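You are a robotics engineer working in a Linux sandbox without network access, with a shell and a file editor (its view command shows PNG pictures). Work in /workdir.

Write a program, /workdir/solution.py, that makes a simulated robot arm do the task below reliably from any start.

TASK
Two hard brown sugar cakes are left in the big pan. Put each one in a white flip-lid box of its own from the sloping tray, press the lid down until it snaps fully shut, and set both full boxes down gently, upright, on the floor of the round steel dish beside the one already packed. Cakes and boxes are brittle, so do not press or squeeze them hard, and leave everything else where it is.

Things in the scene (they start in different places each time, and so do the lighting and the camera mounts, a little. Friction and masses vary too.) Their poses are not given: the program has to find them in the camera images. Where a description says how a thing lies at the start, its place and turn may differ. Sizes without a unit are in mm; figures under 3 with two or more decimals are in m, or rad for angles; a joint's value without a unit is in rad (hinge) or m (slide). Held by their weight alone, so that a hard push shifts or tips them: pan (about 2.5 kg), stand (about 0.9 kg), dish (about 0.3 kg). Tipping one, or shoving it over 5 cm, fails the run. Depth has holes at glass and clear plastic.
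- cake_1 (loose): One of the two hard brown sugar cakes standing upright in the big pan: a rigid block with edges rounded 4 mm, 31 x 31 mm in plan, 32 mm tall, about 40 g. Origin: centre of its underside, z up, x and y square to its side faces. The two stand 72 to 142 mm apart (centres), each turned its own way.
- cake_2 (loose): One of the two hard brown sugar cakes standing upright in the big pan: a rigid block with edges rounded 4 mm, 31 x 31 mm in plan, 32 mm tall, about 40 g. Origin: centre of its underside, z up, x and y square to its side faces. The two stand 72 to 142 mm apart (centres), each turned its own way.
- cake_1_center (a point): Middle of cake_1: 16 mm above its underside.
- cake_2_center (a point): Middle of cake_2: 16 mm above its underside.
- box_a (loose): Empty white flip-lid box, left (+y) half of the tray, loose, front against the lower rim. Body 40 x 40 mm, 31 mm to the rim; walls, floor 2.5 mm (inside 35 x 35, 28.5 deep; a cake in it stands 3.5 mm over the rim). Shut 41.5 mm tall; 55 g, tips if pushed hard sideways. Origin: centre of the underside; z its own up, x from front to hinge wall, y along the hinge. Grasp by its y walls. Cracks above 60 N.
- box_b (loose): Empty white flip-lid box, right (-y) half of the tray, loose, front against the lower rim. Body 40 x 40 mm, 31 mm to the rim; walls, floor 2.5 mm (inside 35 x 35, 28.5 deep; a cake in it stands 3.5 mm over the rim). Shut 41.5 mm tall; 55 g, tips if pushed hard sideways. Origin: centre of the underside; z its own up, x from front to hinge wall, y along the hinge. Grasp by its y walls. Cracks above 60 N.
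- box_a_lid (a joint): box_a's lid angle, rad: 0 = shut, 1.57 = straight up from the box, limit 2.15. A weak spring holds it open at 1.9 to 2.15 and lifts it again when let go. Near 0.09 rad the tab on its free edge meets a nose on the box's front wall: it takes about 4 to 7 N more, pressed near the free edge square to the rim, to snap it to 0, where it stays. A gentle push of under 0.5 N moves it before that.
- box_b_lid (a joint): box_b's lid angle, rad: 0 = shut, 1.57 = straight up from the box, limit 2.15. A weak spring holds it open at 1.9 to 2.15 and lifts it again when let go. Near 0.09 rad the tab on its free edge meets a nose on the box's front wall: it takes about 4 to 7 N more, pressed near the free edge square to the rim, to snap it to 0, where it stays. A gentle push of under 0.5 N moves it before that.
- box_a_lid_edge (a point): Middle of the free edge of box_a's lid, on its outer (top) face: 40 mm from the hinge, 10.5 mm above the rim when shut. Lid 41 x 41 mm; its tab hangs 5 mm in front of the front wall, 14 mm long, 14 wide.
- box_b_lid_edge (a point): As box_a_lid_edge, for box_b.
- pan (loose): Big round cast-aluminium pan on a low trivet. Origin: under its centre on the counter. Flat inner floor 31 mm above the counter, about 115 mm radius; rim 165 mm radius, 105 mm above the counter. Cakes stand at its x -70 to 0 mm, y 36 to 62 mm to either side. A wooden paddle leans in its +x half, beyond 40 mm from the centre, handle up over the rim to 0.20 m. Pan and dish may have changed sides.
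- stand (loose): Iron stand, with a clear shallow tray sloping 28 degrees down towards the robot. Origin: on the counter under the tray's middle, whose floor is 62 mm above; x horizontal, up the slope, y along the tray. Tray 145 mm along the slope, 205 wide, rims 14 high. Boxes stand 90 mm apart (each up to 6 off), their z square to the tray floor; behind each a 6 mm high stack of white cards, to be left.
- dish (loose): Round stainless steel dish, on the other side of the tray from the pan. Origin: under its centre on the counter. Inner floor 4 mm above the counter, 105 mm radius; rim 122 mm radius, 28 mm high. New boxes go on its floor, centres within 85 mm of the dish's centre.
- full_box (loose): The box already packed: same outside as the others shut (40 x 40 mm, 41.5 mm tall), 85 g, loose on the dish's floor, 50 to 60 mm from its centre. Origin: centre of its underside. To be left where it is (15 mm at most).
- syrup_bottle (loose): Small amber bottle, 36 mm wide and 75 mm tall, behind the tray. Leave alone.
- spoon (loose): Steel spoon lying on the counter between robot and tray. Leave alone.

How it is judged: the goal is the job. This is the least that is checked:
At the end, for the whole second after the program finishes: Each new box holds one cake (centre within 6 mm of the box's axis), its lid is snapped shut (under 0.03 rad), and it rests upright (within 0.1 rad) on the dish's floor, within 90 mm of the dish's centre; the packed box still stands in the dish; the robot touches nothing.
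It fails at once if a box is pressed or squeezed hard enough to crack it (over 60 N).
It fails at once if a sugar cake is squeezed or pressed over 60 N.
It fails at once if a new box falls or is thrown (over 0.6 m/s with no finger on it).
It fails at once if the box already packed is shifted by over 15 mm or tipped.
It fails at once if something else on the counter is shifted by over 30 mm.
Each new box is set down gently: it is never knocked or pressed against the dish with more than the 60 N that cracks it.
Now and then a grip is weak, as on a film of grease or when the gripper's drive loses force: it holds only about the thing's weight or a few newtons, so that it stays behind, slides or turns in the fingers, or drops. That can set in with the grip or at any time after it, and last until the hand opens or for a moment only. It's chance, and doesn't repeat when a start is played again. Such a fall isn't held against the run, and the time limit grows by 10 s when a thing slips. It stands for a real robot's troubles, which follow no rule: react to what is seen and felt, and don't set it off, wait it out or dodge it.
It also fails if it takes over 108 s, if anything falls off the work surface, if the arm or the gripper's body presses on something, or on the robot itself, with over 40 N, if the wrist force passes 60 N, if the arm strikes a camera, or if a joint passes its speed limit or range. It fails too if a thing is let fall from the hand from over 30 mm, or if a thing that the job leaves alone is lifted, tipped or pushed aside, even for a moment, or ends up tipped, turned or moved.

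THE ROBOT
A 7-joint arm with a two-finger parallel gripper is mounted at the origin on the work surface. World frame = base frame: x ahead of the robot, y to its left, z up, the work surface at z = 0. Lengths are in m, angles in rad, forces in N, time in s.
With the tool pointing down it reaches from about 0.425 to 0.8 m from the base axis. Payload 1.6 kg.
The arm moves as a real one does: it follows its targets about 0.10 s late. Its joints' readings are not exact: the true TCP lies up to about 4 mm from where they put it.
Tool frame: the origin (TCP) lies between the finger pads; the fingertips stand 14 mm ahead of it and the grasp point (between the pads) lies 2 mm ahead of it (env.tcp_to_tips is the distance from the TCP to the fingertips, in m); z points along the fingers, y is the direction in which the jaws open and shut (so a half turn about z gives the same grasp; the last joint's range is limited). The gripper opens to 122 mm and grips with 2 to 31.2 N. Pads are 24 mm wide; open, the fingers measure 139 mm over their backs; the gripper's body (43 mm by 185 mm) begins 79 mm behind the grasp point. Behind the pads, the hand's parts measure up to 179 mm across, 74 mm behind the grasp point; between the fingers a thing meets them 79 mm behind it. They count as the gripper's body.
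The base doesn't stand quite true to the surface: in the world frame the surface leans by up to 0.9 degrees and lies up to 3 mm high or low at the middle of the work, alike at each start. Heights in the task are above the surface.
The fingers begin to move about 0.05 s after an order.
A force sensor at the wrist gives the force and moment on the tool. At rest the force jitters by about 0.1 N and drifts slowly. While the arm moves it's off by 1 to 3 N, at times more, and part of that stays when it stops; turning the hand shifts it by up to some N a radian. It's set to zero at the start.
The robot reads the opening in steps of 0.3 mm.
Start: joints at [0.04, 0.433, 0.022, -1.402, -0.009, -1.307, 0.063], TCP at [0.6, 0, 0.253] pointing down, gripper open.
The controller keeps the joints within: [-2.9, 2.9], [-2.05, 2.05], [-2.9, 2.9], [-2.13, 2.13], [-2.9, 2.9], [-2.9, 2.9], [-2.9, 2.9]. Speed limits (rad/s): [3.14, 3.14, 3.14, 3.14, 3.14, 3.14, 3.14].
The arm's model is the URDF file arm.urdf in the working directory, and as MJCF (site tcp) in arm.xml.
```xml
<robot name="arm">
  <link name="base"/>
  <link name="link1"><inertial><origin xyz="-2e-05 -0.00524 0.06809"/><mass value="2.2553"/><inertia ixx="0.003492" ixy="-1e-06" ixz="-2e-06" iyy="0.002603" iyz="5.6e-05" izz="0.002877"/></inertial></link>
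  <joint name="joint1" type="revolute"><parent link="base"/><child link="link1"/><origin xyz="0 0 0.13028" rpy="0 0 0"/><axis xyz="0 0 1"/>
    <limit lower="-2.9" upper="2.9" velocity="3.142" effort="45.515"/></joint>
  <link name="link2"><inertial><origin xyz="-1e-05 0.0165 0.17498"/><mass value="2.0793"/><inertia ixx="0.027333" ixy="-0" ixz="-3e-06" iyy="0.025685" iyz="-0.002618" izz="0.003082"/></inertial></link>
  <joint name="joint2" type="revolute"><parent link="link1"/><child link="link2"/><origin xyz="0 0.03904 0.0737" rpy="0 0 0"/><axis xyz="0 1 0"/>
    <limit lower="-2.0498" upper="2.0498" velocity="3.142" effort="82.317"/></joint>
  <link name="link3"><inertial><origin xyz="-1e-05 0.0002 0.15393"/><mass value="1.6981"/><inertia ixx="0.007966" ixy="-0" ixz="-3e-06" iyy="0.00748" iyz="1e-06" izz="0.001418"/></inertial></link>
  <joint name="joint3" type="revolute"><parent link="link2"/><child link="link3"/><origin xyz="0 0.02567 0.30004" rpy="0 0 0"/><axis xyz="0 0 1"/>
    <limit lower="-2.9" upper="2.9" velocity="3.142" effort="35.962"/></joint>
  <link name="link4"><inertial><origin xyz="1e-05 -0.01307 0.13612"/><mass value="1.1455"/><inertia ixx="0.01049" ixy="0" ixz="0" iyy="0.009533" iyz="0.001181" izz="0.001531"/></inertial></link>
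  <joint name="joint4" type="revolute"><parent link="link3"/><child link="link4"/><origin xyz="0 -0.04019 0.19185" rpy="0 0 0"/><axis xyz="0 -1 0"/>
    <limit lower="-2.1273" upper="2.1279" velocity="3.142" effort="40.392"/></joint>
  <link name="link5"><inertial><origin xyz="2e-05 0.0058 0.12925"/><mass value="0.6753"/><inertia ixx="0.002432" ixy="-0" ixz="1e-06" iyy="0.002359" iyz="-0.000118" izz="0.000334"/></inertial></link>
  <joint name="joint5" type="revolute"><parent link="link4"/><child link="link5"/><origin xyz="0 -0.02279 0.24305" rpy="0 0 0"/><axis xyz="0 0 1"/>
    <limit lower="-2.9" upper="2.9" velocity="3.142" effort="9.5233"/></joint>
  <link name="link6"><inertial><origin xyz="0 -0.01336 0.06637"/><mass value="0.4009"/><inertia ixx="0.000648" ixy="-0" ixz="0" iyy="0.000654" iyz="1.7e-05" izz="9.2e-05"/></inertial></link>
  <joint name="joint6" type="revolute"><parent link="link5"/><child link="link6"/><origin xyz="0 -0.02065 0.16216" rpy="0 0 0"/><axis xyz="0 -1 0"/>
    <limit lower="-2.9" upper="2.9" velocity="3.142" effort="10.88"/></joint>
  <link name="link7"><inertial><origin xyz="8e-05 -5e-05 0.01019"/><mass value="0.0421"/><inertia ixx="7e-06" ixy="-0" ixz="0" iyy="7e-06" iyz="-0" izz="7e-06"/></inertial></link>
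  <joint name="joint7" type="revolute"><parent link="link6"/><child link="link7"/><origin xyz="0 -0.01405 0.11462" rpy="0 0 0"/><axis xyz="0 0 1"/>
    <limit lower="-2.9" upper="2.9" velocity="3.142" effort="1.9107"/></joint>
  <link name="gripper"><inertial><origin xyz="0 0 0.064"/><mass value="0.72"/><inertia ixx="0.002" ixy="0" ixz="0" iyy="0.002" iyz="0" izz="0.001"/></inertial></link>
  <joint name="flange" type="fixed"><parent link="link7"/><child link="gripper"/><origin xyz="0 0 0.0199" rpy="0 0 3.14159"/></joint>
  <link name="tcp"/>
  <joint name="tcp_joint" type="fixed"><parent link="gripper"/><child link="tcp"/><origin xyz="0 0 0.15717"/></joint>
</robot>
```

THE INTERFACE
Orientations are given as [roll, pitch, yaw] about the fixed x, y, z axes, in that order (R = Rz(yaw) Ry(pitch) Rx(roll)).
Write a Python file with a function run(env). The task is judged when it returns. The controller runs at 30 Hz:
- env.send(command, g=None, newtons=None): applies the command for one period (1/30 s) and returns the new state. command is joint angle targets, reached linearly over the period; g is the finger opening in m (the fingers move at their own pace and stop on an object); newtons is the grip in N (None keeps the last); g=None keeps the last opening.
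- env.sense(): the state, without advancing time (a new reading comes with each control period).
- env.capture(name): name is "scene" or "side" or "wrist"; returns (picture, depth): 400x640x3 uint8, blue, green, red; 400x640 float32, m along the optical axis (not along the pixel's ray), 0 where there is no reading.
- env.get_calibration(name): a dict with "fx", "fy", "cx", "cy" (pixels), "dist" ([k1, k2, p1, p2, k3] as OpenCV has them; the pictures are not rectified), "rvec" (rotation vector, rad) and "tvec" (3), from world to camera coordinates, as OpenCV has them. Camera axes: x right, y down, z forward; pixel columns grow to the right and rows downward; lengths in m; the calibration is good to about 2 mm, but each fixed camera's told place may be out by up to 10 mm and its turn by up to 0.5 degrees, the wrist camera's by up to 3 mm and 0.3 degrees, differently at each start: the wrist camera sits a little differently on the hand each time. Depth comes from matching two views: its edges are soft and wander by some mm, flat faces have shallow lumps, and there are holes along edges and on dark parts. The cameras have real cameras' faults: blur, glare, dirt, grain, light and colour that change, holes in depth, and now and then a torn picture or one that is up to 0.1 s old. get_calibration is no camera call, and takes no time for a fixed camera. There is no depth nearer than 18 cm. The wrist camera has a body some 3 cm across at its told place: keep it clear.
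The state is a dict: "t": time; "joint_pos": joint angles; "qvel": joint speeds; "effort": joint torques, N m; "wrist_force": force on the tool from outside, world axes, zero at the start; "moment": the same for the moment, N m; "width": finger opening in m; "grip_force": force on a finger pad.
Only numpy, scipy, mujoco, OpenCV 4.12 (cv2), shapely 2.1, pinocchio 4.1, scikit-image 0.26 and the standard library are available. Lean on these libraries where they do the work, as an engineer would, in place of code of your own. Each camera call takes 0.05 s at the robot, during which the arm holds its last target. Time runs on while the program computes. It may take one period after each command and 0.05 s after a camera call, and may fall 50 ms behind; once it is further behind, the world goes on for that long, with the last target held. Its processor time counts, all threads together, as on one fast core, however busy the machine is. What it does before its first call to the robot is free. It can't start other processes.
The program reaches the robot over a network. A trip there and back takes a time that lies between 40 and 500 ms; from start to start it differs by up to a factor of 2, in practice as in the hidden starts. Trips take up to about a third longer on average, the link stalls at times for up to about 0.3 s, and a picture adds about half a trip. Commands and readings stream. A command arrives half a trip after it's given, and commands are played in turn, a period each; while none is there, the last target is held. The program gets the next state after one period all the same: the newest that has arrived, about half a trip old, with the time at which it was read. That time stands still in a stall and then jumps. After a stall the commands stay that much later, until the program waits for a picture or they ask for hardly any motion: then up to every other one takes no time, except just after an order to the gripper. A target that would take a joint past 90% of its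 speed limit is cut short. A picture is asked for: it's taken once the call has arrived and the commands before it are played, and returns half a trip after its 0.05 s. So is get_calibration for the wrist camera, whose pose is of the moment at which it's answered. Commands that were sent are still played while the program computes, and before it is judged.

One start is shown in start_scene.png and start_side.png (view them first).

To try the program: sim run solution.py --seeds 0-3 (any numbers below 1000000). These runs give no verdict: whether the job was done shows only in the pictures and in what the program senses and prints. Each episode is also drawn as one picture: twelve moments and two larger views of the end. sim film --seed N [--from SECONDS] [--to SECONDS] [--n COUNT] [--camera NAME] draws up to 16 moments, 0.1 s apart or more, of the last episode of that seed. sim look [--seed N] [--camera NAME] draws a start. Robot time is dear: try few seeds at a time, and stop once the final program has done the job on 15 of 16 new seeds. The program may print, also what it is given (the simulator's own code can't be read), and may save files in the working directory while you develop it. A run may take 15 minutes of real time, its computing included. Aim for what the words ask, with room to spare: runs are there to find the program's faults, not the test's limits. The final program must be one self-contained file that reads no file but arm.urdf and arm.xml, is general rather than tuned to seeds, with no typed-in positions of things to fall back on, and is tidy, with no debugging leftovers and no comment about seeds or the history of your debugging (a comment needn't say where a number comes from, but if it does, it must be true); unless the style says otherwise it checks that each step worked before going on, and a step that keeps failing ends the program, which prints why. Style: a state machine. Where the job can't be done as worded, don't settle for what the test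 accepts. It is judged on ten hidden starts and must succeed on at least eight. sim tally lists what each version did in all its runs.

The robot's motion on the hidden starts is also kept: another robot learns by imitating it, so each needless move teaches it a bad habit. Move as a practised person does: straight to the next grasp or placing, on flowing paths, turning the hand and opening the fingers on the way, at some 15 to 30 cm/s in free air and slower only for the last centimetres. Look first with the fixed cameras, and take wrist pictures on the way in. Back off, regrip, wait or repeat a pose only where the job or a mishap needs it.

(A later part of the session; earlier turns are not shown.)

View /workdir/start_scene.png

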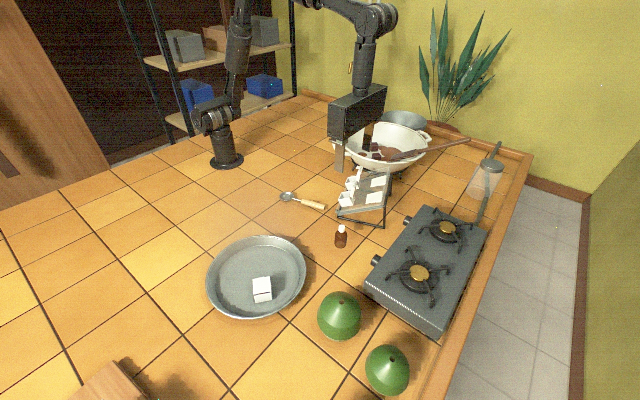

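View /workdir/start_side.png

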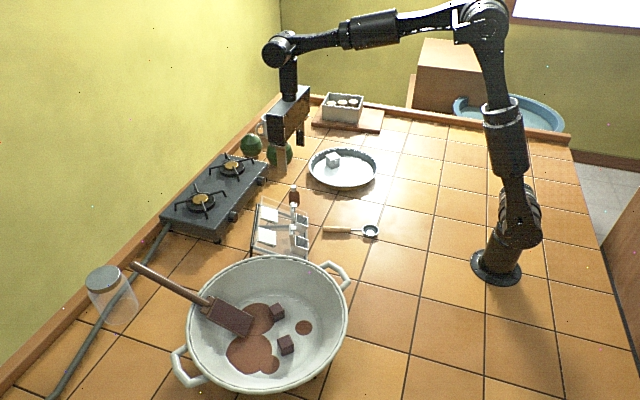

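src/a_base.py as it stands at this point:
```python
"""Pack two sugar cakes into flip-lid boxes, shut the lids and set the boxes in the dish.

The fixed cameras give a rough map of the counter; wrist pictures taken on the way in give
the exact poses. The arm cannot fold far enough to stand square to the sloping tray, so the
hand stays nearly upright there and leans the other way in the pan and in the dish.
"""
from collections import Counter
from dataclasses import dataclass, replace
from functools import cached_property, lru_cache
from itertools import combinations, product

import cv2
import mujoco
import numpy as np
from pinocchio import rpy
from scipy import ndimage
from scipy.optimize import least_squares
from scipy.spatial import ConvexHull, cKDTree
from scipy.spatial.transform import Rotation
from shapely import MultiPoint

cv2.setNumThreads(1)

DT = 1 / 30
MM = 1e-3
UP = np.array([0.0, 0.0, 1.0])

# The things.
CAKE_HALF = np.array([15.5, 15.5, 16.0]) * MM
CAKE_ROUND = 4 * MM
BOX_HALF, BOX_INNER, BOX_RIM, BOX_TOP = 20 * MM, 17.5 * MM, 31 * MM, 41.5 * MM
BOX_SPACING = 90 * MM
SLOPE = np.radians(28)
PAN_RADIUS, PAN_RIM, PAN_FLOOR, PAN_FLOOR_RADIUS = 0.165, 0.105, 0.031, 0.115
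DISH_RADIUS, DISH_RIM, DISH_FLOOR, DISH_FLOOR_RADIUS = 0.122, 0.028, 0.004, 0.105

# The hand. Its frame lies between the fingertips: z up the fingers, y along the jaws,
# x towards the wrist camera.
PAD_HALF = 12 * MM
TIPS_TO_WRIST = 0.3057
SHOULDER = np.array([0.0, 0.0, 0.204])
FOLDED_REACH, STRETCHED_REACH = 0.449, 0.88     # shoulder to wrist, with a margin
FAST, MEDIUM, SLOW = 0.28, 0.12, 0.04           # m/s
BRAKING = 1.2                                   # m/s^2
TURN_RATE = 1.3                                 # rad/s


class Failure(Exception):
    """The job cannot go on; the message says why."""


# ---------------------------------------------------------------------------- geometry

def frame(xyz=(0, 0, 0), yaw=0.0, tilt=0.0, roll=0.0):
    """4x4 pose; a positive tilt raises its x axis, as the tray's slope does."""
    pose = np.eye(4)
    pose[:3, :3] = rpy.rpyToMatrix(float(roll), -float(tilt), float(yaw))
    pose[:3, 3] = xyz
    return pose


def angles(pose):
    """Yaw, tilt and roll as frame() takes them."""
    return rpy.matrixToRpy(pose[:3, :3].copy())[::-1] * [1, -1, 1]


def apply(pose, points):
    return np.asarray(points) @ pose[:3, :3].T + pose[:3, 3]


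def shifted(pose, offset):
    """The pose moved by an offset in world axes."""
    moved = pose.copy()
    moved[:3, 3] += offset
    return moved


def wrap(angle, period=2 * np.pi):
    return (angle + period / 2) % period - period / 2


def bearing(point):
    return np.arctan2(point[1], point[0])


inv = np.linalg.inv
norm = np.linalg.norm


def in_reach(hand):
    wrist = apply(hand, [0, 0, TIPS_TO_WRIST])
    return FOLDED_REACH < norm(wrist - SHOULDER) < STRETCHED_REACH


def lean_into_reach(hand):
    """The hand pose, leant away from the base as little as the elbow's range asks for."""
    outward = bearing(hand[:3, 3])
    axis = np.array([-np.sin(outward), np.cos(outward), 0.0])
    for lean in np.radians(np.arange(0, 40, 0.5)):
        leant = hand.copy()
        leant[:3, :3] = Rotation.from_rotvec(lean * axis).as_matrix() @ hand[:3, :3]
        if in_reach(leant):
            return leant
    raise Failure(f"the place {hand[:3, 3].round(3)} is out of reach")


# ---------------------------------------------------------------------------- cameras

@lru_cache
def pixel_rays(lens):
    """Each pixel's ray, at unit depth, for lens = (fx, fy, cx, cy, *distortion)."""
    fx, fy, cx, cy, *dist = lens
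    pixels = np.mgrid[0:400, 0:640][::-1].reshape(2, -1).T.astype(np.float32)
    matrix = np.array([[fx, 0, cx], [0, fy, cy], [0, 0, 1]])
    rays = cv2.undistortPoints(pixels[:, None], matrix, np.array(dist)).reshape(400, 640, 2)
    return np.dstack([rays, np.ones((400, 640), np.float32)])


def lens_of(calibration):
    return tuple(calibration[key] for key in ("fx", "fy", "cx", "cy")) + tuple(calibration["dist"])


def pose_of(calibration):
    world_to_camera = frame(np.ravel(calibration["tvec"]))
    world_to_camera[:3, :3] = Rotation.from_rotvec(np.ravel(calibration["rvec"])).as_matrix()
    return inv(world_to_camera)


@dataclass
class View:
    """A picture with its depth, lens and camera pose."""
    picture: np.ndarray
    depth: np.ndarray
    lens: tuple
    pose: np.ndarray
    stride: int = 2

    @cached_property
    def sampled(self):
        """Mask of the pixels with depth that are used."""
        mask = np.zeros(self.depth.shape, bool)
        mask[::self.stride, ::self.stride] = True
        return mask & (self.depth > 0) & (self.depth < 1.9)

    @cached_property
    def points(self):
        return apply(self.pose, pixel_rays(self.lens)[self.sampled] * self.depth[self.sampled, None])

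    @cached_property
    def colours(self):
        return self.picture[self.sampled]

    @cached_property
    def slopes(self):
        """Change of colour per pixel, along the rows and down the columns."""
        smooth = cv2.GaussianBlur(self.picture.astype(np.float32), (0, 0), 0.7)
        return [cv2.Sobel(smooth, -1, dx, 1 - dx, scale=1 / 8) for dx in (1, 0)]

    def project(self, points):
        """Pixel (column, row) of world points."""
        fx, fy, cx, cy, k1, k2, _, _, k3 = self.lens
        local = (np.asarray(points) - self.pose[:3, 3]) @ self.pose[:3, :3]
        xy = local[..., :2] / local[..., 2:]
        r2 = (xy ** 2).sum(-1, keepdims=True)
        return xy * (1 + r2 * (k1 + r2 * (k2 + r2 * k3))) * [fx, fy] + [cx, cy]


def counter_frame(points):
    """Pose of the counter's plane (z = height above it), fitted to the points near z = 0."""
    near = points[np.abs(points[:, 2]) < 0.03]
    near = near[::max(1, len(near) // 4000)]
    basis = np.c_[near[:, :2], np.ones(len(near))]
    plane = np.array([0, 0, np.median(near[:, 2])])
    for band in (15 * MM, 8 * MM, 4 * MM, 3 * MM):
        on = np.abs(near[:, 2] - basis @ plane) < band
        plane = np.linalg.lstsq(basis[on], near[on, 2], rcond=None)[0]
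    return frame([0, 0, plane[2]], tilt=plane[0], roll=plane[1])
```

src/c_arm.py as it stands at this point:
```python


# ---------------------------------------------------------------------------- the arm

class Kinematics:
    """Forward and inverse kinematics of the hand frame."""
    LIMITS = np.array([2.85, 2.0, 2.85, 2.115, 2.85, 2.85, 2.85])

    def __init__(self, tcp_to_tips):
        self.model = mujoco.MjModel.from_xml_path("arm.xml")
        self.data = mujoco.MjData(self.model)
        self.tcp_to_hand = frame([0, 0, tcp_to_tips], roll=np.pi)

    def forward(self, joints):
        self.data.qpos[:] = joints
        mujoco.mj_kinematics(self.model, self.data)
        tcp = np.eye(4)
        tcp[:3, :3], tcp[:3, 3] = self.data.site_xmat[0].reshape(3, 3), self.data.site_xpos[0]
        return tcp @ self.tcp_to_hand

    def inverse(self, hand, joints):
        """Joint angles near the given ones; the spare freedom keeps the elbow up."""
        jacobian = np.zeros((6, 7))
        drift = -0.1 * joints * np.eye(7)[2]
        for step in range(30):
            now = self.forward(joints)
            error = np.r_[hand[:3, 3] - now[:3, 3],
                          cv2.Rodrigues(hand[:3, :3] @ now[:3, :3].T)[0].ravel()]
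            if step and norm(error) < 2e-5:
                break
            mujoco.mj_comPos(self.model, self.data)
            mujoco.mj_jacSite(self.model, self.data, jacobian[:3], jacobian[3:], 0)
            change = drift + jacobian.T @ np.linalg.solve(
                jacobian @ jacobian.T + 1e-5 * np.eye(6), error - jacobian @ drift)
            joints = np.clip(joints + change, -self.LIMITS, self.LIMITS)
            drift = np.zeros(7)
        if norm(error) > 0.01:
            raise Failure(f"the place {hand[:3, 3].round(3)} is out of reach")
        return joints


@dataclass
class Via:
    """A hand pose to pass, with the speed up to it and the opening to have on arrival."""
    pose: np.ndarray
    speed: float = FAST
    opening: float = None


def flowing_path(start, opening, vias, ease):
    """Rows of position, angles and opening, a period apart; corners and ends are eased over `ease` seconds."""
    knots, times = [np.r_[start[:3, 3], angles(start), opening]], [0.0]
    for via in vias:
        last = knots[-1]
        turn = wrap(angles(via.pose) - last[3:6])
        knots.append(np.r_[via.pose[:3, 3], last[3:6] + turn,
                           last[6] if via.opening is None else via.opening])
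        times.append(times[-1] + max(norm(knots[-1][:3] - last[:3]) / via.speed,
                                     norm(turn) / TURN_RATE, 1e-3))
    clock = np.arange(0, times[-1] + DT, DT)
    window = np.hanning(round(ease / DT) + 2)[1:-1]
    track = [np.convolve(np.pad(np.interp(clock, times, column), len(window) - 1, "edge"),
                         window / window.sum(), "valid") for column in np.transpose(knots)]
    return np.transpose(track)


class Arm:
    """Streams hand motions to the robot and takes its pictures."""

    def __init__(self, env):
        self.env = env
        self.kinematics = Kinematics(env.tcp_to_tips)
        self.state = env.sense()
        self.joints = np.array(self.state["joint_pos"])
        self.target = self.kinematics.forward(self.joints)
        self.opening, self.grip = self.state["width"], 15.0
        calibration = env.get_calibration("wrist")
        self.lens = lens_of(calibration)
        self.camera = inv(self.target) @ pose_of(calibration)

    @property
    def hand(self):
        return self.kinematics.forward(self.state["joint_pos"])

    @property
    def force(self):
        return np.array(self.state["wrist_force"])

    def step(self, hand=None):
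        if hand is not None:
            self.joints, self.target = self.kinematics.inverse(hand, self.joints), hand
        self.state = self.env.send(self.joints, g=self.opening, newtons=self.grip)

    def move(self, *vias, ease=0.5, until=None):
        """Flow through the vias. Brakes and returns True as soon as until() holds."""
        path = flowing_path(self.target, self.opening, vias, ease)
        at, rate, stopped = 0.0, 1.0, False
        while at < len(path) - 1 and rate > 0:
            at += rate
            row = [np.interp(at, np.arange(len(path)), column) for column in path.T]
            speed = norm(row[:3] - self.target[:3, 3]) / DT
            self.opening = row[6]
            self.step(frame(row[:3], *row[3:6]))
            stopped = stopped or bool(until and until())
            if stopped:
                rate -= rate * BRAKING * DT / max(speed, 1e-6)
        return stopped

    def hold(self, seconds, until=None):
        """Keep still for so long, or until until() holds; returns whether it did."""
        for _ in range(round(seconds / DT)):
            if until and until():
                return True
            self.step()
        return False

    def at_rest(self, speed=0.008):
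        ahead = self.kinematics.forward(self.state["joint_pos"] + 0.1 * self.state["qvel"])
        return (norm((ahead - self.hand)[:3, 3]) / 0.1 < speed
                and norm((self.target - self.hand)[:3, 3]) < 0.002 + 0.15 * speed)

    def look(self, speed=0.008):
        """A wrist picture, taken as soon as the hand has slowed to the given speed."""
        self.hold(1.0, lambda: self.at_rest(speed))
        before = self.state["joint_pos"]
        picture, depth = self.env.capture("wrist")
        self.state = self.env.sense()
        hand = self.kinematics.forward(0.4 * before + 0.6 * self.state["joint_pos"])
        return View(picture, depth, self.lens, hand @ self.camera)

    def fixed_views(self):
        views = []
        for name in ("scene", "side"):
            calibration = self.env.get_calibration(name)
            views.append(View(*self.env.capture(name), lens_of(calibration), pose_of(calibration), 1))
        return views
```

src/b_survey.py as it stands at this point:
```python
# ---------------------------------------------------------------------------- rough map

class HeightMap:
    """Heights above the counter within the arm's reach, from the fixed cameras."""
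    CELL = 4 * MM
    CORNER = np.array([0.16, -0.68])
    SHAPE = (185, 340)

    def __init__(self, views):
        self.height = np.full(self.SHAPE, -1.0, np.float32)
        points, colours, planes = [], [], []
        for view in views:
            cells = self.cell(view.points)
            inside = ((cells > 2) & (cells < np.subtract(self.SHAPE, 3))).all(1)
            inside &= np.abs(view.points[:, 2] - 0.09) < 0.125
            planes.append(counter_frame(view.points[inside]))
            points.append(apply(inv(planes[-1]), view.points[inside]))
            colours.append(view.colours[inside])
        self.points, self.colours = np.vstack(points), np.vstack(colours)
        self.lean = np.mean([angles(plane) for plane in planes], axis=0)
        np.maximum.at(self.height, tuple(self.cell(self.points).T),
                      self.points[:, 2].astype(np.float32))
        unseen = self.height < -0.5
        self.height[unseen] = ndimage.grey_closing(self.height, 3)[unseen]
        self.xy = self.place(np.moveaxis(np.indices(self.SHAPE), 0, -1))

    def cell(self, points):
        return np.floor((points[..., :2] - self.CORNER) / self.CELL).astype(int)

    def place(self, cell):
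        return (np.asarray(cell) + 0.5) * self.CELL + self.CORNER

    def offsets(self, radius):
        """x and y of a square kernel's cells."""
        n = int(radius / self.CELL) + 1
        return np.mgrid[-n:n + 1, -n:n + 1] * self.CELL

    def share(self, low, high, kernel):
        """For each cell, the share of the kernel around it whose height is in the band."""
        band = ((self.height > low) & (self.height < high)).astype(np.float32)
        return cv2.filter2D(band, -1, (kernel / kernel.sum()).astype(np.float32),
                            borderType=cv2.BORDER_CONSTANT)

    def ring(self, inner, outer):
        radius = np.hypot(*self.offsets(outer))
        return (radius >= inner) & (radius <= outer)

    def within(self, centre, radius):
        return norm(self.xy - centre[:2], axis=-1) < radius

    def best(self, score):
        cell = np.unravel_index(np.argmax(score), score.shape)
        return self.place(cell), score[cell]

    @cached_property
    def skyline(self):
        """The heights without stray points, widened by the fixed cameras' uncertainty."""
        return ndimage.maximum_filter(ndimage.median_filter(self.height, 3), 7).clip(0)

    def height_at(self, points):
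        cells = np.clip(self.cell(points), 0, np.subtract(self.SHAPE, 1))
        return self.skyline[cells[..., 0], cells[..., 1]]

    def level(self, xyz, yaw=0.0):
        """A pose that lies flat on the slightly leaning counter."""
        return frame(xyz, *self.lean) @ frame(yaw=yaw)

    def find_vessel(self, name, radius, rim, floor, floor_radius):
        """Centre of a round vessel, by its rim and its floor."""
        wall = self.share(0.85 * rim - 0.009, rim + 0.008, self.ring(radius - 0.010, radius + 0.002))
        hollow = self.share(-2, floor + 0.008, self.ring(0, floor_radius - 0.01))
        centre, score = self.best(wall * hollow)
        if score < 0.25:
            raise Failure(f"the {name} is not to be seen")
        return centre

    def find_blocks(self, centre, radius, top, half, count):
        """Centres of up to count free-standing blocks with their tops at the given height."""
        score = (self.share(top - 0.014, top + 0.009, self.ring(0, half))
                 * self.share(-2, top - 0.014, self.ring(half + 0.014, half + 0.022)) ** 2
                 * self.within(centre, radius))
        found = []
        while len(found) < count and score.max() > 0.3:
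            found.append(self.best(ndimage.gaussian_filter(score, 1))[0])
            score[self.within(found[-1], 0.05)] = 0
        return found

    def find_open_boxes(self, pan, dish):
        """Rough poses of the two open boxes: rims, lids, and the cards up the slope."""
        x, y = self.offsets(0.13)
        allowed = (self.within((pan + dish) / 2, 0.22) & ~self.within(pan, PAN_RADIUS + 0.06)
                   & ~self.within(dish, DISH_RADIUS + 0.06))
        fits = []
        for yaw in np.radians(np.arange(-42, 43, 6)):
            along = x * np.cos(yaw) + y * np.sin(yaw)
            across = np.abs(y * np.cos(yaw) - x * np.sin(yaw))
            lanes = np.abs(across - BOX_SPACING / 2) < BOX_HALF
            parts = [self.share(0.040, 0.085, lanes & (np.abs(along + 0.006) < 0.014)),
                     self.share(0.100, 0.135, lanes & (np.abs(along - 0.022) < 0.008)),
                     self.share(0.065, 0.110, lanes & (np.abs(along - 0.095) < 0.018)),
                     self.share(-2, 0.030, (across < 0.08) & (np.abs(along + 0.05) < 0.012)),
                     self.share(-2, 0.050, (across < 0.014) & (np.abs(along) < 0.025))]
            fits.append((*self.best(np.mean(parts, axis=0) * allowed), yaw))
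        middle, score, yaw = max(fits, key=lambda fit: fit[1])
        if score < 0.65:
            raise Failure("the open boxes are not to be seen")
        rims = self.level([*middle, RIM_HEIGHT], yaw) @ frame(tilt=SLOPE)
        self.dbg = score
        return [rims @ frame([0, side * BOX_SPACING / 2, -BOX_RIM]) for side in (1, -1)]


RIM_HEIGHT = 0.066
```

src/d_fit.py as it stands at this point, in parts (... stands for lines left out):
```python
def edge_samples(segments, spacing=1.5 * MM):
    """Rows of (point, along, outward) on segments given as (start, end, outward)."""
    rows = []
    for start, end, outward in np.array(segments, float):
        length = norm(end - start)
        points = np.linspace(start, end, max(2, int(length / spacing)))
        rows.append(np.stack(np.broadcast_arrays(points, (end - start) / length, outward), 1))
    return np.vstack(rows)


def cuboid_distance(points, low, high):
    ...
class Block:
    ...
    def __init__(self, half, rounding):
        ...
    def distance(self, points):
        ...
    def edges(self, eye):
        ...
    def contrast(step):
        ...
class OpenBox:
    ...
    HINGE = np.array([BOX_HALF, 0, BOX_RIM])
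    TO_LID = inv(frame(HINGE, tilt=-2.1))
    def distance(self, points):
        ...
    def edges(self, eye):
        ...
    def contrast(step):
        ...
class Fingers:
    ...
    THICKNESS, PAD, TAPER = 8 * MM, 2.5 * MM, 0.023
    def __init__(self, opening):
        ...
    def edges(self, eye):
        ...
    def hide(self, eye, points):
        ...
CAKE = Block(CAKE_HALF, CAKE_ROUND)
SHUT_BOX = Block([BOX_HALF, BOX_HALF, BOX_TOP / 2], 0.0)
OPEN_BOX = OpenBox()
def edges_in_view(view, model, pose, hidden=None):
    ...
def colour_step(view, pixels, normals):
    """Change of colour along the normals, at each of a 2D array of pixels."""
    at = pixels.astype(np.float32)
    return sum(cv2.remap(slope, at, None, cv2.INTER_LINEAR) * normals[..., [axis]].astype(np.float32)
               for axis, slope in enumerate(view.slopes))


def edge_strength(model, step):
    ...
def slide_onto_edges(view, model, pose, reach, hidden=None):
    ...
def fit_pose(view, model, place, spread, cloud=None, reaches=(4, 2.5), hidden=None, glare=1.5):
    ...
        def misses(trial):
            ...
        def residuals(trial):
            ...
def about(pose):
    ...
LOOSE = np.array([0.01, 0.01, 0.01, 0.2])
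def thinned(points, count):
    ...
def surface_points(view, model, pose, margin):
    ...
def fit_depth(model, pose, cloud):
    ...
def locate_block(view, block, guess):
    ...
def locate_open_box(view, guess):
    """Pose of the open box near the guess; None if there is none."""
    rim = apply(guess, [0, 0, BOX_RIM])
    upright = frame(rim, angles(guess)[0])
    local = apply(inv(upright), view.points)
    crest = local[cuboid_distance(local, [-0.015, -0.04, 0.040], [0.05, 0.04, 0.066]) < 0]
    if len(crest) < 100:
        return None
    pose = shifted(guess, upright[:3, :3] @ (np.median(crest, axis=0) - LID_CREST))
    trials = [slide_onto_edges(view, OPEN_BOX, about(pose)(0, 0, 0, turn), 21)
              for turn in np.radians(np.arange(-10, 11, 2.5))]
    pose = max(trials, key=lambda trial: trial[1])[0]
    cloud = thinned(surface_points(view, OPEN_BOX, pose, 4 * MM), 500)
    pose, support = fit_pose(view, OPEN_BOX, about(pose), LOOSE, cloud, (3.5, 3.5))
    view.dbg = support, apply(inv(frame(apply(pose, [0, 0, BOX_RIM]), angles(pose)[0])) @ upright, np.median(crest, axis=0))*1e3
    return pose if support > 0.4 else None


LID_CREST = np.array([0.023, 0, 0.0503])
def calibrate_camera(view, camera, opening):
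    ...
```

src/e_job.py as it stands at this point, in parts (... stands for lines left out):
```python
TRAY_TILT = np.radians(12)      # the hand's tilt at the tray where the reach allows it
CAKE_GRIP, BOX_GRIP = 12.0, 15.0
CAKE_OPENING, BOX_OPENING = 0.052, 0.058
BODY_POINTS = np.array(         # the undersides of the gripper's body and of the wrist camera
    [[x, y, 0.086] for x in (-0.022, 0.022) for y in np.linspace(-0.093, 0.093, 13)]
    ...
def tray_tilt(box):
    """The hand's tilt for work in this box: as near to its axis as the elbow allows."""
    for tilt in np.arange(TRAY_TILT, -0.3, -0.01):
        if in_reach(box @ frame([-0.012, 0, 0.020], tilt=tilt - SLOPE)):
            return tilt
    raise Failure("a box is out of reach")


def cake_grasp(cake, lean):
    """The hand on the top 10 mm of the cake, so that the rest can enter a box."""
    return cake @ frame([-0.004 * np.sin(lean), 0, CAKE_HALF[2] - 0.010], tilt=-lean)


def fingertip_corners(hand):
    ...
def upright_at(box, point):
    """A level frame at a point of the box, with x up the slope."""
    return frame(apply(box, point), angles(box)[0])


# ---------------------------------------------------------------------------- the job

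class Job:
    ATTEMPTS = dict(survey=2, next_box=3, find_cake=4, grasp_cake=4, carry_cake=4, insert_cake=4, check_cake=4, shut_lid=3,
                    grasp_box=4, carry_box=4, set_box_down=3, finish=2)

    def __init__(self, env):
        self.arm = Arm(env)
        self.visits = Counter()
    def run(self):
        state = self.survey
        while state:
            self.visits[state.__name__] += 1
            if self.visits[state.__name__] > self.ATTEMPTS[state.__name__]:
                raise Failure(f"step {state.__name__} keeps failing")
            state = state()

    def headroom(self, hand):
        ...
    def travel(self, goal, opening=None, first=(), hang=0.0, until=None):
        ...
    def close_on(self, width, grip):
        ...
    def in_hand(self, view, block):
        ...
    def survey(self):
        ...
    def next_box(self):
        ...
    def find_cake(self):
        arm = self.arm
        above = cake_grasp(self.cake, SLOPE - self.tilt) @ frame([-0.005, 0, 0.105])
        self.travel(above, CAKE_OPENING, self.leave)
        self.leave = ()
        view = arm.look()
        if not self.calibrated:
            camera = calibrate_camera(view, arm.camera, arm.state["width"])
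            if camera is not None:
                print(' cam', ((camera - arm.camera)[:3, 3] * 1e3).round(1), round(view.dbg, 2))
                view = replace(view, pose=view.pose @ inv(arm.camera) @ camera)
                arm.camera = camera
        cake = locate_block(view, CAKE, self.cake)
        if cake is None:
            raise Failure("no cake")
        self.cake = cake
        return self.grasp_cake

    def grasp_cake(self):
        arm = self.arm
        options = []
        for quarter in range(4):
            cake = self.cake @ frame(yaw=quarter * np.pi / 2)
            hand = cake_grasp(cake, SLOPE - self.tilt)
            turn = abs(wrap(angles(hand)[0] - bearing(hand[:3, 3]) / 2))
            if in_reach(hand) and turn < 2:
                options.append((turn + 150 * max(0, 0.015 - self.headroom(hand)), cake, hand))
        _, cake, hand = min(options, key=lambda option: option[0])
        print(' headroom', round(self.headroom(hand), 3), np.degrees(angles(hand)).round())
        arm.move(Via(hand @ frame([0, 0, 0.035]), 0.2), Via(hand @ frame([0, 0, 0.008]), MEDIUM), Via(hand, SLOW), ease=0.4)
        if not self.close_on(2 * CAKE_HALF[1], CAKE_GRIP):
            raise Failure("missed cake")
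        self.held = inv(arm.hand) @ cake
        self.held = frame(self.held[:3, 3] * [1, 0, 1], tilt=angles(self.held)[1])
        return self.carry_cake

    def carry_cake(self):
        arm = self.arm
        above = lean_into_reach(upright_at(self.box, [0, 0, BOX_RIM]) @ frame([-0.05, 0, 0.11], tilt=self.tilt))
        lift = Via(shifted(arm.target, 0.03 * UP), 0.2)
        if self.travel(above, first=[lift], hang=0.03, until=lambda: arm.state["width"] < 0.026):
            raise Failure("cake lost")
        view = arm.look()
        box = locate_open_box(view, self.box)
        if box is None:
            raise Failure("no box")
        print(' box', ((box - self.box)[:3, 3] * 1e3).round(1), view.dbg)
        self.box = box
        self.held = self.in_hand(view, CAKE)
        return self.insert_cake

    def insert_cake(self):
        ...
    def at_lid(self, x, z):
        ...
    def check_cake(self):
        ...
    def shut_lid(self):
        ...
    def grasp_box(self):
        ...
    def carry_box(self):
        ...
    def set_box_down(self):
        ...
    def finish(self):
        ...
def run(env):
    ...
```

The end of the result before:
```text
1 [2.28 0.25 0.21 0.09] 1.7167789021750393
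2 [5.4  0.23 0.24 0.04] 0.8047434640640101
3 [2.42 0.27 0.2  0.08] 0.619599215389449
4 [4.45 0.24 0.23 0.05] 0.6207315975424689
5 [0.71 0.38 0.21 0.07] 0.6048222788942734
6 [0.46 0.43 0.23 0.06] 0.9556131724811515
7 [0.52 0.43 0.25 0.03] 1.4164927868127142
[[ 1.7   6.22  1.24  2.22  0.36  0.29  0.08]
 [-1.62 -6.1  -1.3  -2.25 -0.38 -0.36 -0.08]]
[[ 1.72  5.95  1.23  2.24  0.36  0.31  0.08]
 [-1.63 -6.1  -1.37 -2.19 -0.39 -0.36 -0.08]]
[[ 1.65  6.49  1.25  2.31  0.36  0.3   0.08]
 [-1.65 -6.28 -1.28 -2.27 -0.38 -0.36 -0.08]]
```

```bash
cd /workdir; cat > src/a_base.py <<'E'
"""Pack two sugar cakes into flip-lid boxes, snap the lids shut and set the boxes in the dish.

The fixed cameras give a rough map of the counter; wrist pictures taken on the way in give
the exact poses. The arm cannot always fold far enough to stand square to the sloping tray,
so the hand stays nearly upright there and leans the other way in the pan and in the dish.
The job itself is the state machine in class Job.
"""
from collections import Counter
from dataclasses import dataclass, replace
from functools import cached_property, lru_cache
from itertools import combinations, product

import cv2
import mujoco
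import numpy as np
from numpy.linalg import inv, norm
from pinocchio import rpy
from scipy import ndimage
from scipy.optimize import least_squares
from scipy.spatial import cKDTree
from scipy.spatial.transform import Rotation
from shapely import MultiPoint

cv2.setNumThreads(1)

DT = 1 / 30
MM = 1e-3
UP = np.array([0.0, 0.0, 1.0])

# The things.
CAKE_HALF, CAKE_HEIGHT, CAKE_ROUND = 15.5 * MM, 32 * MM, 4 * MM
BOX_HALF, BOX_WALL, BOX_RIM, BOX_TOP = 20 * MM, 2.5 * MM, 31 * MM, 41.5 * MM
BOX_SPACING = 90 * MM
SLOPE = np.radians(28)
RIM_ON_TRAY = 66 * MM           # middle of a box's rim above the counter
PAN_RADIUS, PAN_RIM, PAN_FLOOR, PAN_FLOOR_RADIUS = 0.165, 0.105, 0.031, 0.115
DISH_RADIUS, DISH_RIM, DISH_FLOOR, DISH_FLOOR_RADIUS = 0.122, 0.028, 0.004, 0.105

# The hand. Its frame lies between the fingertips: z up the fingers, y along the jaws,
# x towards the wrist camera.
PAD_HALF = 12 * MM
TIPS_TO_WRIST = 0.3057
SHOULDER = np.array([0.0, 0.0, 0.204])
FOLDED_REACH, STRETCHED_REACH = 0.449, 0.885    # shoulder to wrist, with a margin
FAST, BRISK, MEDIUM, SLOW, CREEP = 0.28, 0.19, 0.12, 0.04, 0.007    # m/s
TURN_RATE = 1.3                                 # rad/s


class Failure(Exception):
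    """The job cannot go on; the message says why."""


# ---------------------------------------------------------------------------- geometry

def frame(xyz=(0, 0, 0), yaw=0.0, tilt=0.0, roll=0.0):
    """4x4 pose; a positive tilt raises its x axis, as the tray's slope does."""
    return rigid(rpy.rpyToMatrix(float(roll), -float(tilt), float(yaw)), xyz)


def rigid(rotation, xyz=(0, 0, 0)):
    pose = np.eye(4)
    pose[:3, :3], pose[:3, 3] = rotation, xyz
    return pose


def angles(pose):
    """Yaw, tilt and roll as frame() takes them."""
    return rpy.matrixToRpy(pose[:3, :3].copy())[::-1] * [1, -1, 1]


def apply(pose, points):
    return np.asarray(points) @ pose[:3, :3].T + pose[:3, 3]


def shifted(pose, offset):
    """The pose moved by an offset in its parent's axes."""
    return rigid(pose[:3, :3], pose[:3, 3] + offset)


def swing(source, target):
    """The least rotation that takes one direction to another."""
    return Rotation.align_vectors([target], [source])[0].as_matrix()


def bearing(point):
    return np.arctan2(point[1], point[0])


def angle_between(a, b):
    return np.arccos(np.clip((np.trace(a[:3, :3].T @ b[:3, :3]) - 1) / 2, -1, 1))


CUBE_TURNS = [rigid(turn) for turn in Rotation.create_group("O").as_matrix()]


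def turned_like(pose, reference):
    """Of the poses in which a cube looks the same, the one nearest to the reference."""
    return min((pose @ turn for turn in CUBE_TURNS), key=lambda same: angle_between(same, reference))


def cuboid_distance(points, low, high):
    """Signed distance to an axis-parallel cuboid."""
    outside = np.maximum(np.subtract(low, points), points - high)
    return norm(np.maximum(outside, 0), axis=-1) + np.minimum(outside.max(-1), 0)


def cuboid_entry(eye, rays, low, high):
    """How far along each ray it enters an axis-parallel cuboid; infinite if it misses."""
    cuts = (np.array([low, high])[:, None] - eye) / (rays + 1e-12)
    entry, leaving = cuts.min(0).max(1), cuts.max(0).min(1)
    return np.where(entry < leaving, entry, np.inf)


def in_reach(hand):
    wrist = apply(hand, [0, 0, TIPS_TO_WRIST])
    return FOLDED_REACH < norm(wrist - SHOULDER) < STRETCHED_REACH


def comfortable(hand):
    """In reach, from above, with the wrist neither straight nor near the end of its turn."""
    outward, yaw = bearing(hand[:3, 3]), angles(hand)[0]
    return (hand[2, 2] > 0.62 and hand[:2, 2] @ [np.cos(outward), np.sin(outward)] > -0.35
            and max(abs(yaw), abs(yaw - outward)) < 2.2 and in_reach(hand))


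def lean_into_reach(hand):
    """The hand pose, leant from or towards the base as little as the arm's reach asks for."""
    outward = bearing(hand[:3, 3])
    axis = np.array([-np.sin(outward), np.cos(outward), 0.0])
    for lean, way in product(np.arange(0, 0.7, 0.005), (1, -1)):
        leant = rigid(cv2.Rodrigues(way * lean * axis)[0] @ hand[:3, :3], hand[:3, 3])
        if in_reach(leant):
            return leant
    raise Failure(f"the place {hand[:3, 3].round(3)} is out of reach")


# ---------------------------------------------------------------------------- cameras

@lru_cache
def pixel_rays(lens):
    """Each pixel's ray, at unit depth, for lens = (fx, fy, cx, cy, *distortion)."""
    fx, fy, cx, cy, *dist = lens
    matrix = np.array([[fx, 0, cx], [0, fy, cy], [0, 0, 1]])
    pixels = np.mgrid[0:400, 0:640][::-1].reshape(2, -1).T.astype(np.float32)
    rays = cv2.undistortPoints(pixels[:, None], matrix, np.array(dist)).reshape(400, 640, 2)
    return np.dstack([rays, np.ones((400, 640), np.float32)])


def lens_of(calibration):
    return tuple(calibration[key] for key in ("fx", "fy", "cx", "cy")) + tuple(calibration["dist"])


def pose_of(calibration):
    rotation = Rotation.from_rotvec(np.ravel(calibration["rvec"])).as_matrix()
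    return inv(rigid(rotation, np.ravel(calibration["tvec"])))


@dataclass
class View:
    """A picture with its depth, lens and camera pose. Every stride-th pixel gives a point."""
    picture: np.ndarray
    depth: np.ndarray
    lens: tuple
    pose: np.ndarray
    stride: int = 2

    @cached_property
    def sampled(self):
        mask = np.zeros(self.depth.shape, bool)
        mask[::self.stride, ::self.stride] = True
        return mask & (self.depth > 0) & (self.depth < 1.9)

    @cached_property
    def points(self):
        return apply(self.pose, pixel_rays(self.lens)[self.sampled] * self.depth[self.sampled, None])

    @cached_property
    def colours(self):
        return cv2.blur(self.picture, (3, 3))[self.sampled].astype(float)

    @cached_property
    def solid(self):
        """Which points lie on surfaces, rather than in the smear at a step in depth."""
        depth = cv2.medianBlur(self.depth, 3)
        return cv2.morphologyEx(depth, cv2.MORPH_GRADIENT, np.ones((3, 3)))[self.sampled] < 4 * MM

    @cached_property
    def slopes(self):
        """Change of colour per pixel, along the rows and down the columns."""
        smooth = cv2.GaussianBlur(self.picture.astype(np.float32), (0, 0), 0.7)
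        return [cv2.Sobel(smooth, -1, dx, 1 - dx, scale=1 / 8) for dx in (1, 0)]

    def eye_in(self, pose):
        return apply(inv(pose), self.pose[:3, 3])

    def project(self, points):
        """Pixel (column, row) of points."""
        fx, fy, cx, cy, k1, k2, _, _, k3 = self.lens
        local = (np.asarray(points) - self.pose[:3, 3]) @ self.pose[:3, :3]
        xy = local[..., :2] / local[..., 2:]
        r2 = (xy ** 2).sum(-1, keepdims=True)
        return xy * (1 + r2 * (k1 + r2 * (k2 + r2 * k3))) * [fx, fy] + [cx, cy]


def counter_frame(points):
    """Pose of the counter's plane (z = height above it), fitted to the points near z = 0."""
    near = thinned(points[np.abs(points[:, 2]) < 0.03], 4000)
    basis = np.c_[near[:, :2], np.ones(len(near))]
    plane = np.array([0, 0, np.median(near[:, 2])])
    for band in (15 * MM, 8 * MM, 4 * MM, 3 * MM):
        on = np.abs(near[:, 2] - basis @ plane) < band
        plane = np.linalg.lstsq(basis[on], near[on, 2], rcond=None)[0]
    return frame([0, 0, plane[2]], tilt=plane[0], roll=plane[1])


def thinned(points, count):
    return points[np.linspace(0, len(points) - 1, min(count, len(points))).astype(int)]


E
cat > src/b_survey.py <<'E'
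# ---------------------------------------------------------------------------- rough map

class HeightMap:
    """Heights above the counter within the arm's reach, from the fixed cameras."""
    CELL = 4 * MM
    CORNER = np.array([0.16, -0.68])
    SHAPE = (200, 340)
    UNSEEN = -1.0

    def __init__(self, views):
        self.views, self.planes = views, []
        self.height = np.full(self.SHAPE, self.UNSEEN, np.float32)
        for view in views:
            cells = self.cell(view.points)
            inside = ((cells > 2) & (cells < np.subtract(self.SHAPE, 3))).all(1)
            points = view.points[inside & (view.points[:, 2] > -0.035) & (view.points[:, 2] < 0.215)]
            self.planes.append(counter_frame(points))
            points = apply(inv(self.planes[-1]), points)
            np.maximum.at(self.height, tuple(self.cell(points).T), points[:, 2].astype(np.float32))
        unseen = self.height == self.UNSEEN
        self.height[unseen] = ndimage.grey_closing(self.height, 3)[unseen]
        self.xy = self.place(np.moveaxis(np.indices(self.SHAPE), 0, -1))
        self.lean = np.mean([angles(plane) for plane in self.planes], axis=0)
        # What the hand keeps above: no stray points, and widened by the cameras' uncertainty.
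        self.skyline = ndimage.maximum_filter(cv2.medianBlur(self.height, 3), 7).clip(0)

    def cell(self, points):
        return np.floor((points[..., :2] - self.CORNER) / self.CELL).astype(int)

    def place(self, cell):
        return (np.asarray(cell) + 0.5) * self.CELL + self.CORNER

    def level(self, xyz, yaw=0.0):
        """A pose that lies flat on the slightly leaning counter."""
        return frame(xyz, *self.lean) @ frame(yaw=yaw)

    def clearance(self, points):
        """Least height of the points above the skyline."""
        cells = np.clip(self.cell(points), 0, np.subtract(self.SHAPE, 1))
        return (points[:, 2] - self.skyline[tuple(cells.T)]).min()

    def revise(self, centre, radius, low=0.0, high=1.0):
        """Bound the skyline where something was put down or taken away."""
        area = self.within(centre, radius)
        self.skyline[area] = self.skyline[area].clip(low, high)

    def offsets(self, radius):
        """x and y of a square kernel's cells."""
        n = int(radius / self.CELL) + 1
        return np.mgrid[-n:n + 1, -n:n + 1] * self.CELL

    def ring(self, inner, outer):
        radius = np.hypot(*self.offsets(outer))
        return (radius >= inner) & (radius <= outer)

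    def share(self, low, high, kernel):
        """For each cell, the share of the kernel around it whose height is in the band."""
        band = ((self.height >= low) & (self.height < high)).astype(np.float32)
        return cv2.filter2D(band, -1, (kernel / kernel.sum()).astype(np.float32),
                            borderType=cv2.BORDER_CONSTANT)

    def within(self, centre, radius):
        return norm(self.xy - centre[:2], axis=-1) < radius

    def best(self, score):
        cell = np.unravel_index(np.argmax(score), score.shape)
        return self.place(cell), score[cell]

    def find_vessel(self, radius, rim, floor, floor_radius):
        """Centre of a round vessel, by its rim and its floor; None if there is none."""
        wall = self.share(0.85 * rim - 0.009, rim + 0.008, self.ring(radius - 0.010, radius + 0.002))
        hollow = self.share(self.UNSEEN, floor + 0.008, self.ring(0, floor_radius - 0.01))
        centre, score = self.best(wall * hollow)
        return centre if score > 0.25 else None

    def find_blocks(self, centre, radius, top, half, count):
        """Centres of up to count free-standing blocks with their tops at the given height."""
        score = (self.share(top - 0.014, top + 0.009, self.ring(0, half))
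                 * self.share(self.UNSEEN, top - 0.014, self.ring(half + 0.014, half + 0.022)) ** 2
                 * self.within(centre, radius))
        found = []
        while len(found) < count and score.max() > 0.2:
            found.append(self.best(ndimage.gaussian_filter(score, 1))[0])
            score[self.within(found[-1], 0.05)] = 0
        return found

    def find_open_boxes(self, pan, dish):
        """Rough poses of the two open boxes, by their rims, their lids and the cards behind them."""
        x, y = self.offsets(0.13)
        allowed = (self.within((pan + dish) / 2, 0.22) & ~self.within(pan, PAN_RADIUS + 0.06)
                   & ~self.within(dish, DISH_RADIUS + 0.06))
        fits = []
        for yaw in np.radians(np.arange(-42, 43, 6)):
            along = x * np.cos(yaw) + y * np.sin(yaw)
            across = np.abs(y * np.cos(yaw) - x * np.sin(yaw))
            lanes = np.abs(across - BOX_SPACING / 2) < BOX_HALF
            parts = [self.share(0.040, 0.085, lanes & (np.abs(along + 0.006) < 0.014)),
                     self.share(0.100, 0.135, lanes & (np.abs(along - 0.022) < 0.008)),
                     self.share(0.065, 0.110, lanes & (np.abs(along - 0.095) < 0.018)),
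                     self.share(self.UNSEEN, 0.03, (across < 0.08) & (np.abs(along + 0.05) < 0.012)),
                     self.share(self.UNSEEN, 0.05, (across < 0.014) & (np.abs(along) < 0.025))]
            fits.append((*self.best(np.mean(parts, axis=0) * allowed), yaw))
        middle, score, yaw = max(fits, key=lambda fit: fit[1])
        if score < 0.65:
            return []
        rims = self.level([*middle, RIM_ON_TRAY], yaw) @ frame(tilt=SLOPE)
        return [rims @ frame([0, side * BOX_SPACING / 2, -BOX_RIM]) for side in (1, -1)]

    def find_newcomer(self, views, near, known):
        """Top of the thing that has turned up near a place since the map was made, or None.

        Things at the known places do not count.
        """
        points, areas = [], []
        for old, new, plane in zip(self.views, views, self.planes):
            before, now = cv2.medianBlur(old.depth, 3), cv2.medianBlur(new.depth, 3)
            nearer = (now > 0) & ((before == 0) | (now < before - 0.014))
            nearer = ndimage.binary_opening(nearer, np.ones((4, 4)))[new.sampled]
            points.append(apply(inv(plane), new.points[nearer]))
            areas.append((new.depth[new.sampled][nearer] / new.lens[0]) ** 2)
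        points, areas = np.vstack(points), np.concatenate(areas)
        keep = (points[:, 2] > 0.008) & (points[:, 2] < 0.125) & (norm(points[:, :2] - near[:2], axis=1) < 0.25)
        for place in known:
            keep &= norm(points[:, :2] - place[:2], axis=1) > 0.04
        points, areas = points[keep], areas[keep]
        clusters = cKDTree(points).query_ball_point(points, 0.025) if len(points) else []
        largest = max(clusters, key=lambda cluster: areas[cluster].sum(), default=[])
        if areas[largest].sum() < CAKE_HALF ** 2:
            return None
        return np.r_[points[largest, :2].mean(0), np.percentile(points[largest, 2], 90)]
E
cat > src/c_arm.py <<'E'


# ---------------------------------------------------------------------------- the arm

class Kinematics:
    """Forward and inverse kinematics of the hand frame."""
    LIMITS = np.array([2.85, 2.0, 2.85, 2.115, 2.85, 2.85, 2.85])

    def __init__(self, tcp_to_tips):
        self.model = mujoco.MjModel.from_xml_path("arm.xml")
        self.data = mujoco.MjData(self.model)
        self.tcp_to_hand = frame([0, 0, tcp_to_tips], roll=np.pi)

    def forward(self, joints):
        self.data.qpos[:] = joints
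        mujoco.mj_kinematics(self.model, self.data)
        return rigid(self.data.site_xmat[0].reshape(3, 3), self.data.site_xpos[0]) @ self.tcp_to_hand

    def inverse(self, hand, joints, fixed):
        """Joint angles for the hand pose, near the given ones, with joint number `fixed` as it is."""
        jacobian = np.zeros((6, 7))
        for _ in range(30):
            now = self.forward(joints)
            error = np.r_[hand[:3, 3] - now[:3, 3],
                          cv2.Rodrigues(hand[:3, :3] @ now[:3, :3].T)[0].ravel()]
            if norm(error) < 1e-5:
                break
            mujoco.mj_comPos(self.model, self.data)
            mujoco.mj_jac(self.model, self.data, jacobian[:3], jacobian[3:], now[:3, 3].copy(),
                          self.model.site_bodyid[0])
            jacobian[:, fixed] = 0
            change = jacobian.T @ np.linalg.solve(jacobian @ jacobian.T + 1e-5 * np.eye(6), error)
            joints = np.clip(joints + change, -self.LIMITS, self.LIMITS)
        if norm(error) > 0.03:
            raise Failure(f"the place {hand[:3, 3].round(3)} is out of reach")
        return joints


@dataclass
class Via:
    """A hand pose to pass, with the speed up to it and the opening to have on arrival."""
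    pose: np.ndarray
    speed: float = FAST
    opening: float = None


def flowing_path(start, opening, vias, ease):
    """Rows of position, angles and opening, a period apart, eased over `ease` seconds."""
    knots, times = [np.r_[start[:3, 3], angles(start), opening]], [0.0]
    for via in vias:
        opening = opening if via.opening is None else via.opening
        knots.append(np.r_[via.pose[:3, 3], angles(via.pose), opening])
        change = knots[-1] - knots[-2]
        times.append(times[-1] + max(norm(change[:3]) / via.speed, norm(change[3:6]) / TURN_RATE, 1e-3))
    clock = np.arange(0, times[-1] + DT, DT)
    window = np.hanning(round(ease / DT) + 2)[1:-1]
    columns = [np.pad(np.interp(clock, times, column), len(window) - 1, "edge") for column in np.transpose(knots)]
    return np.transpose([np.convolve(column, window / window.sum(), "valid") for column in columns])


class Arm:
    """Streams hand motions to the robot and takes its pictures."""
    BASE, ELBOW_SWING = 0, 2    # joint numbers
    BRAKING = 1.2               # m/s^2
    JOINT_SPEED = 2.0           # rad/s
    # A joint that reverses sticks until its servo has wound up; a fading lead makes up for that.
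    STICTION, WIND_UP = np.array([2.3, 5.4, 2.4, 4.4, 0.7, 0.4, 0.4]) * 1e-3, 0.24

    def __init__(self, env):
        self.env = env
        self.kinematics = Kinematics(env.tcp_to_tips)
        self.state = env.sense()
        self.joints = np.array(self.state["joint_pos"])
        self.target = self.kinematics.forward(self.joints)
        self.opening, self.grip = self.width, 12.0
        self.heading, self.wound = np.zeros(7), np.zeros(7)
        self.base_rate = None   # if set, the base turns steadily, which takes up its backlash
        calibration = env.get_calibration("wrist")
        self.lens = lens_of(calibration)
        self.camera = inv(self.target) @ pose_of(calibration)

    @property
    def hand(self):
        return self.kinematics.forward(self.state["joint_pos"])

    @property
    def force(self):
        return np.array(self.state["wrist_force"])

    @property
    def width(self):
        return self.state["width"]

    def step(self, hand):
        """Command a hand pose: one period, or more if a joint would turn too fast."""
        start = self.joints.copy()
        if self.base_rate:
            fixed = self.BASE
            start[fixed] += self.base_rate * DT
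        else:
            fixed = self.ELBOW_SWING
            start[fixed] *= np.exp(-norm((hand - self.target)[:3, 3]) / 0.2)
        change = self.kinematics.inverse(hand, start, fixed) - self.joints
        periods = int(np.abs(change).max() / (self.JOINT_SPEED * DT)) + 1
        self.heading = np.clip(self.heading + change / 2e-4, -1, 1)
        self.target = hand
        for _ in range(periods):
            self.joints = self.joints + change / periods
            command = self.joints + self.STICTION * (self.heading - self.wound)
            self.wound += (self.heading - self.wound) * DT / self.WIND_UP
            self.state = self.env.send(command.clip(-Kinematics.LIMITS, Kinematics.LIMITS),
                                       g=self.opening, newtons=self.grip)

    def move(self, *vias, ease=0.35, until=None):
        """Flow through the vias. Brakes and returns True as soon as until() holds."""
        path = flowing_path(self.target, self.opening, vias, ease)
        at, rate, stopped = 0.0, 1.0, False
        while at < len(path) - 1 and rate > 0:
            at += rate
            row = np.array([np.interp(at, np.arange(len(path)), column) for column in path.T])
            speed = norm(row[:3] - self.target[:3, 3]) / DT
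            self.opening = max(row[6], 0.0)
            self.step(frame(row[:3], *row[3:6]))
            stopped = stopped or bool(until and until())
            if stopped:
                rate -= rate * self.BRAKING * DT / max(speed, 1e-6)
        return stopped

    def hold(self, seconds, until=None):
        """Keep the hand still for so long. Returns True as soon as until() holds."""
        for _ in range(round(seconds / DT)):
            if until and until():
                return True
            self.step(self.target)
        return False

    def at_rest(self, speed):
        ahead = self.kinematics.forward(self.state["joint_pos"] + DT * self.state["qvel"])
        return (norm((ahead - self.hand)[:3, 3]) < speed * DT
                and norm((self.target - self.hand)[:3, 3]) < 2 * MM + 0.15 * speed)

    def close_on(self, width, grip):
        """Shut the fingers; returns whether they met something of about that width."""
        self.opening, self.grip = 0.0, grip
        self.hold(0.2)
        self.hold(1.3, lambda: self.width < width - 4 * MM or self.state["grip_force"] > 0.7 * grip)
        return -3 * MM < self.width - width < 7 * MM

    def release(self, opening):
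        self.opening = opening
        self.hold(0.17)

    def look(self, speed=0.008):
        """A wrist picture, taken as soon as the hand has slowed to the given speed."""
        self.hold(1.2, lambda: self.at_rest(speed))
        before = self.state["joint_pos"]
        picture, depth = self.env.capture("wrist")
        self.state = self.env.sense()
        hand = self.kinematics.forward(0.4 * before + 0.6 * self.state["joint_pos"])
        return View(picture, depth, self.lens, hand @ self.camera)

    def fixed_views(self):
        views = []
        for name in ("scene", "side"):
            calibration = self.env.get_calibration(name)
            views.append(View(*self.env.capture(name), lens_of(calibration), pose_of(calibration), 1))
        return views
E
cat > src/d_fit.py <<'E'


# ---------------------------------------------------------------------------- shapes
# In its own frame, a shape gives edges(eye): points on its visible edges with the directions
# along and out of them, and distance(points): the signed distance to its surface.

def edge_samples(segments, spacing=1.5 * MM):
    """Rows of (point, along, outward) on segments given as (start, end, outward)."""
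    rows = []
    for start, end, outward in np.array(segments, float):
        length = norm(end - start)
        points = np.linspace(start, end, max(2, int(length / spacing)))
        rows.append(np.stack(np.broadcast_arrays(points, (end - start) / length, outward), 1))
    return np.vstack(rows)


class Shape:
    def contrast(self, step):
        return norm(step, axis=-1)

    def edge_strength(self, step):
        """0 to 1: how clearly an outward change of colour marks one of its edges."""
        contrast = self.contrast(step)
        return contrast / (contrast + 8)


class Block(Shape):
    """A square block with rounded edges, its origin in the middle."""

    def __init__(self, half_width, height, rounding=0.0):
        self.half, self.rounding = np.array([half_width, half_width, height / 2]), rounding
        self.width, self.core = 2 * half_width, self.half - rounding
        self.corners = np.array(list(product((-1, 1), repeat=3))) * self.core
        self.ridges = np.array([(a, b) for a, b in combinations(self.corners, 2) if np.count_nonzero(a - b) == 1])

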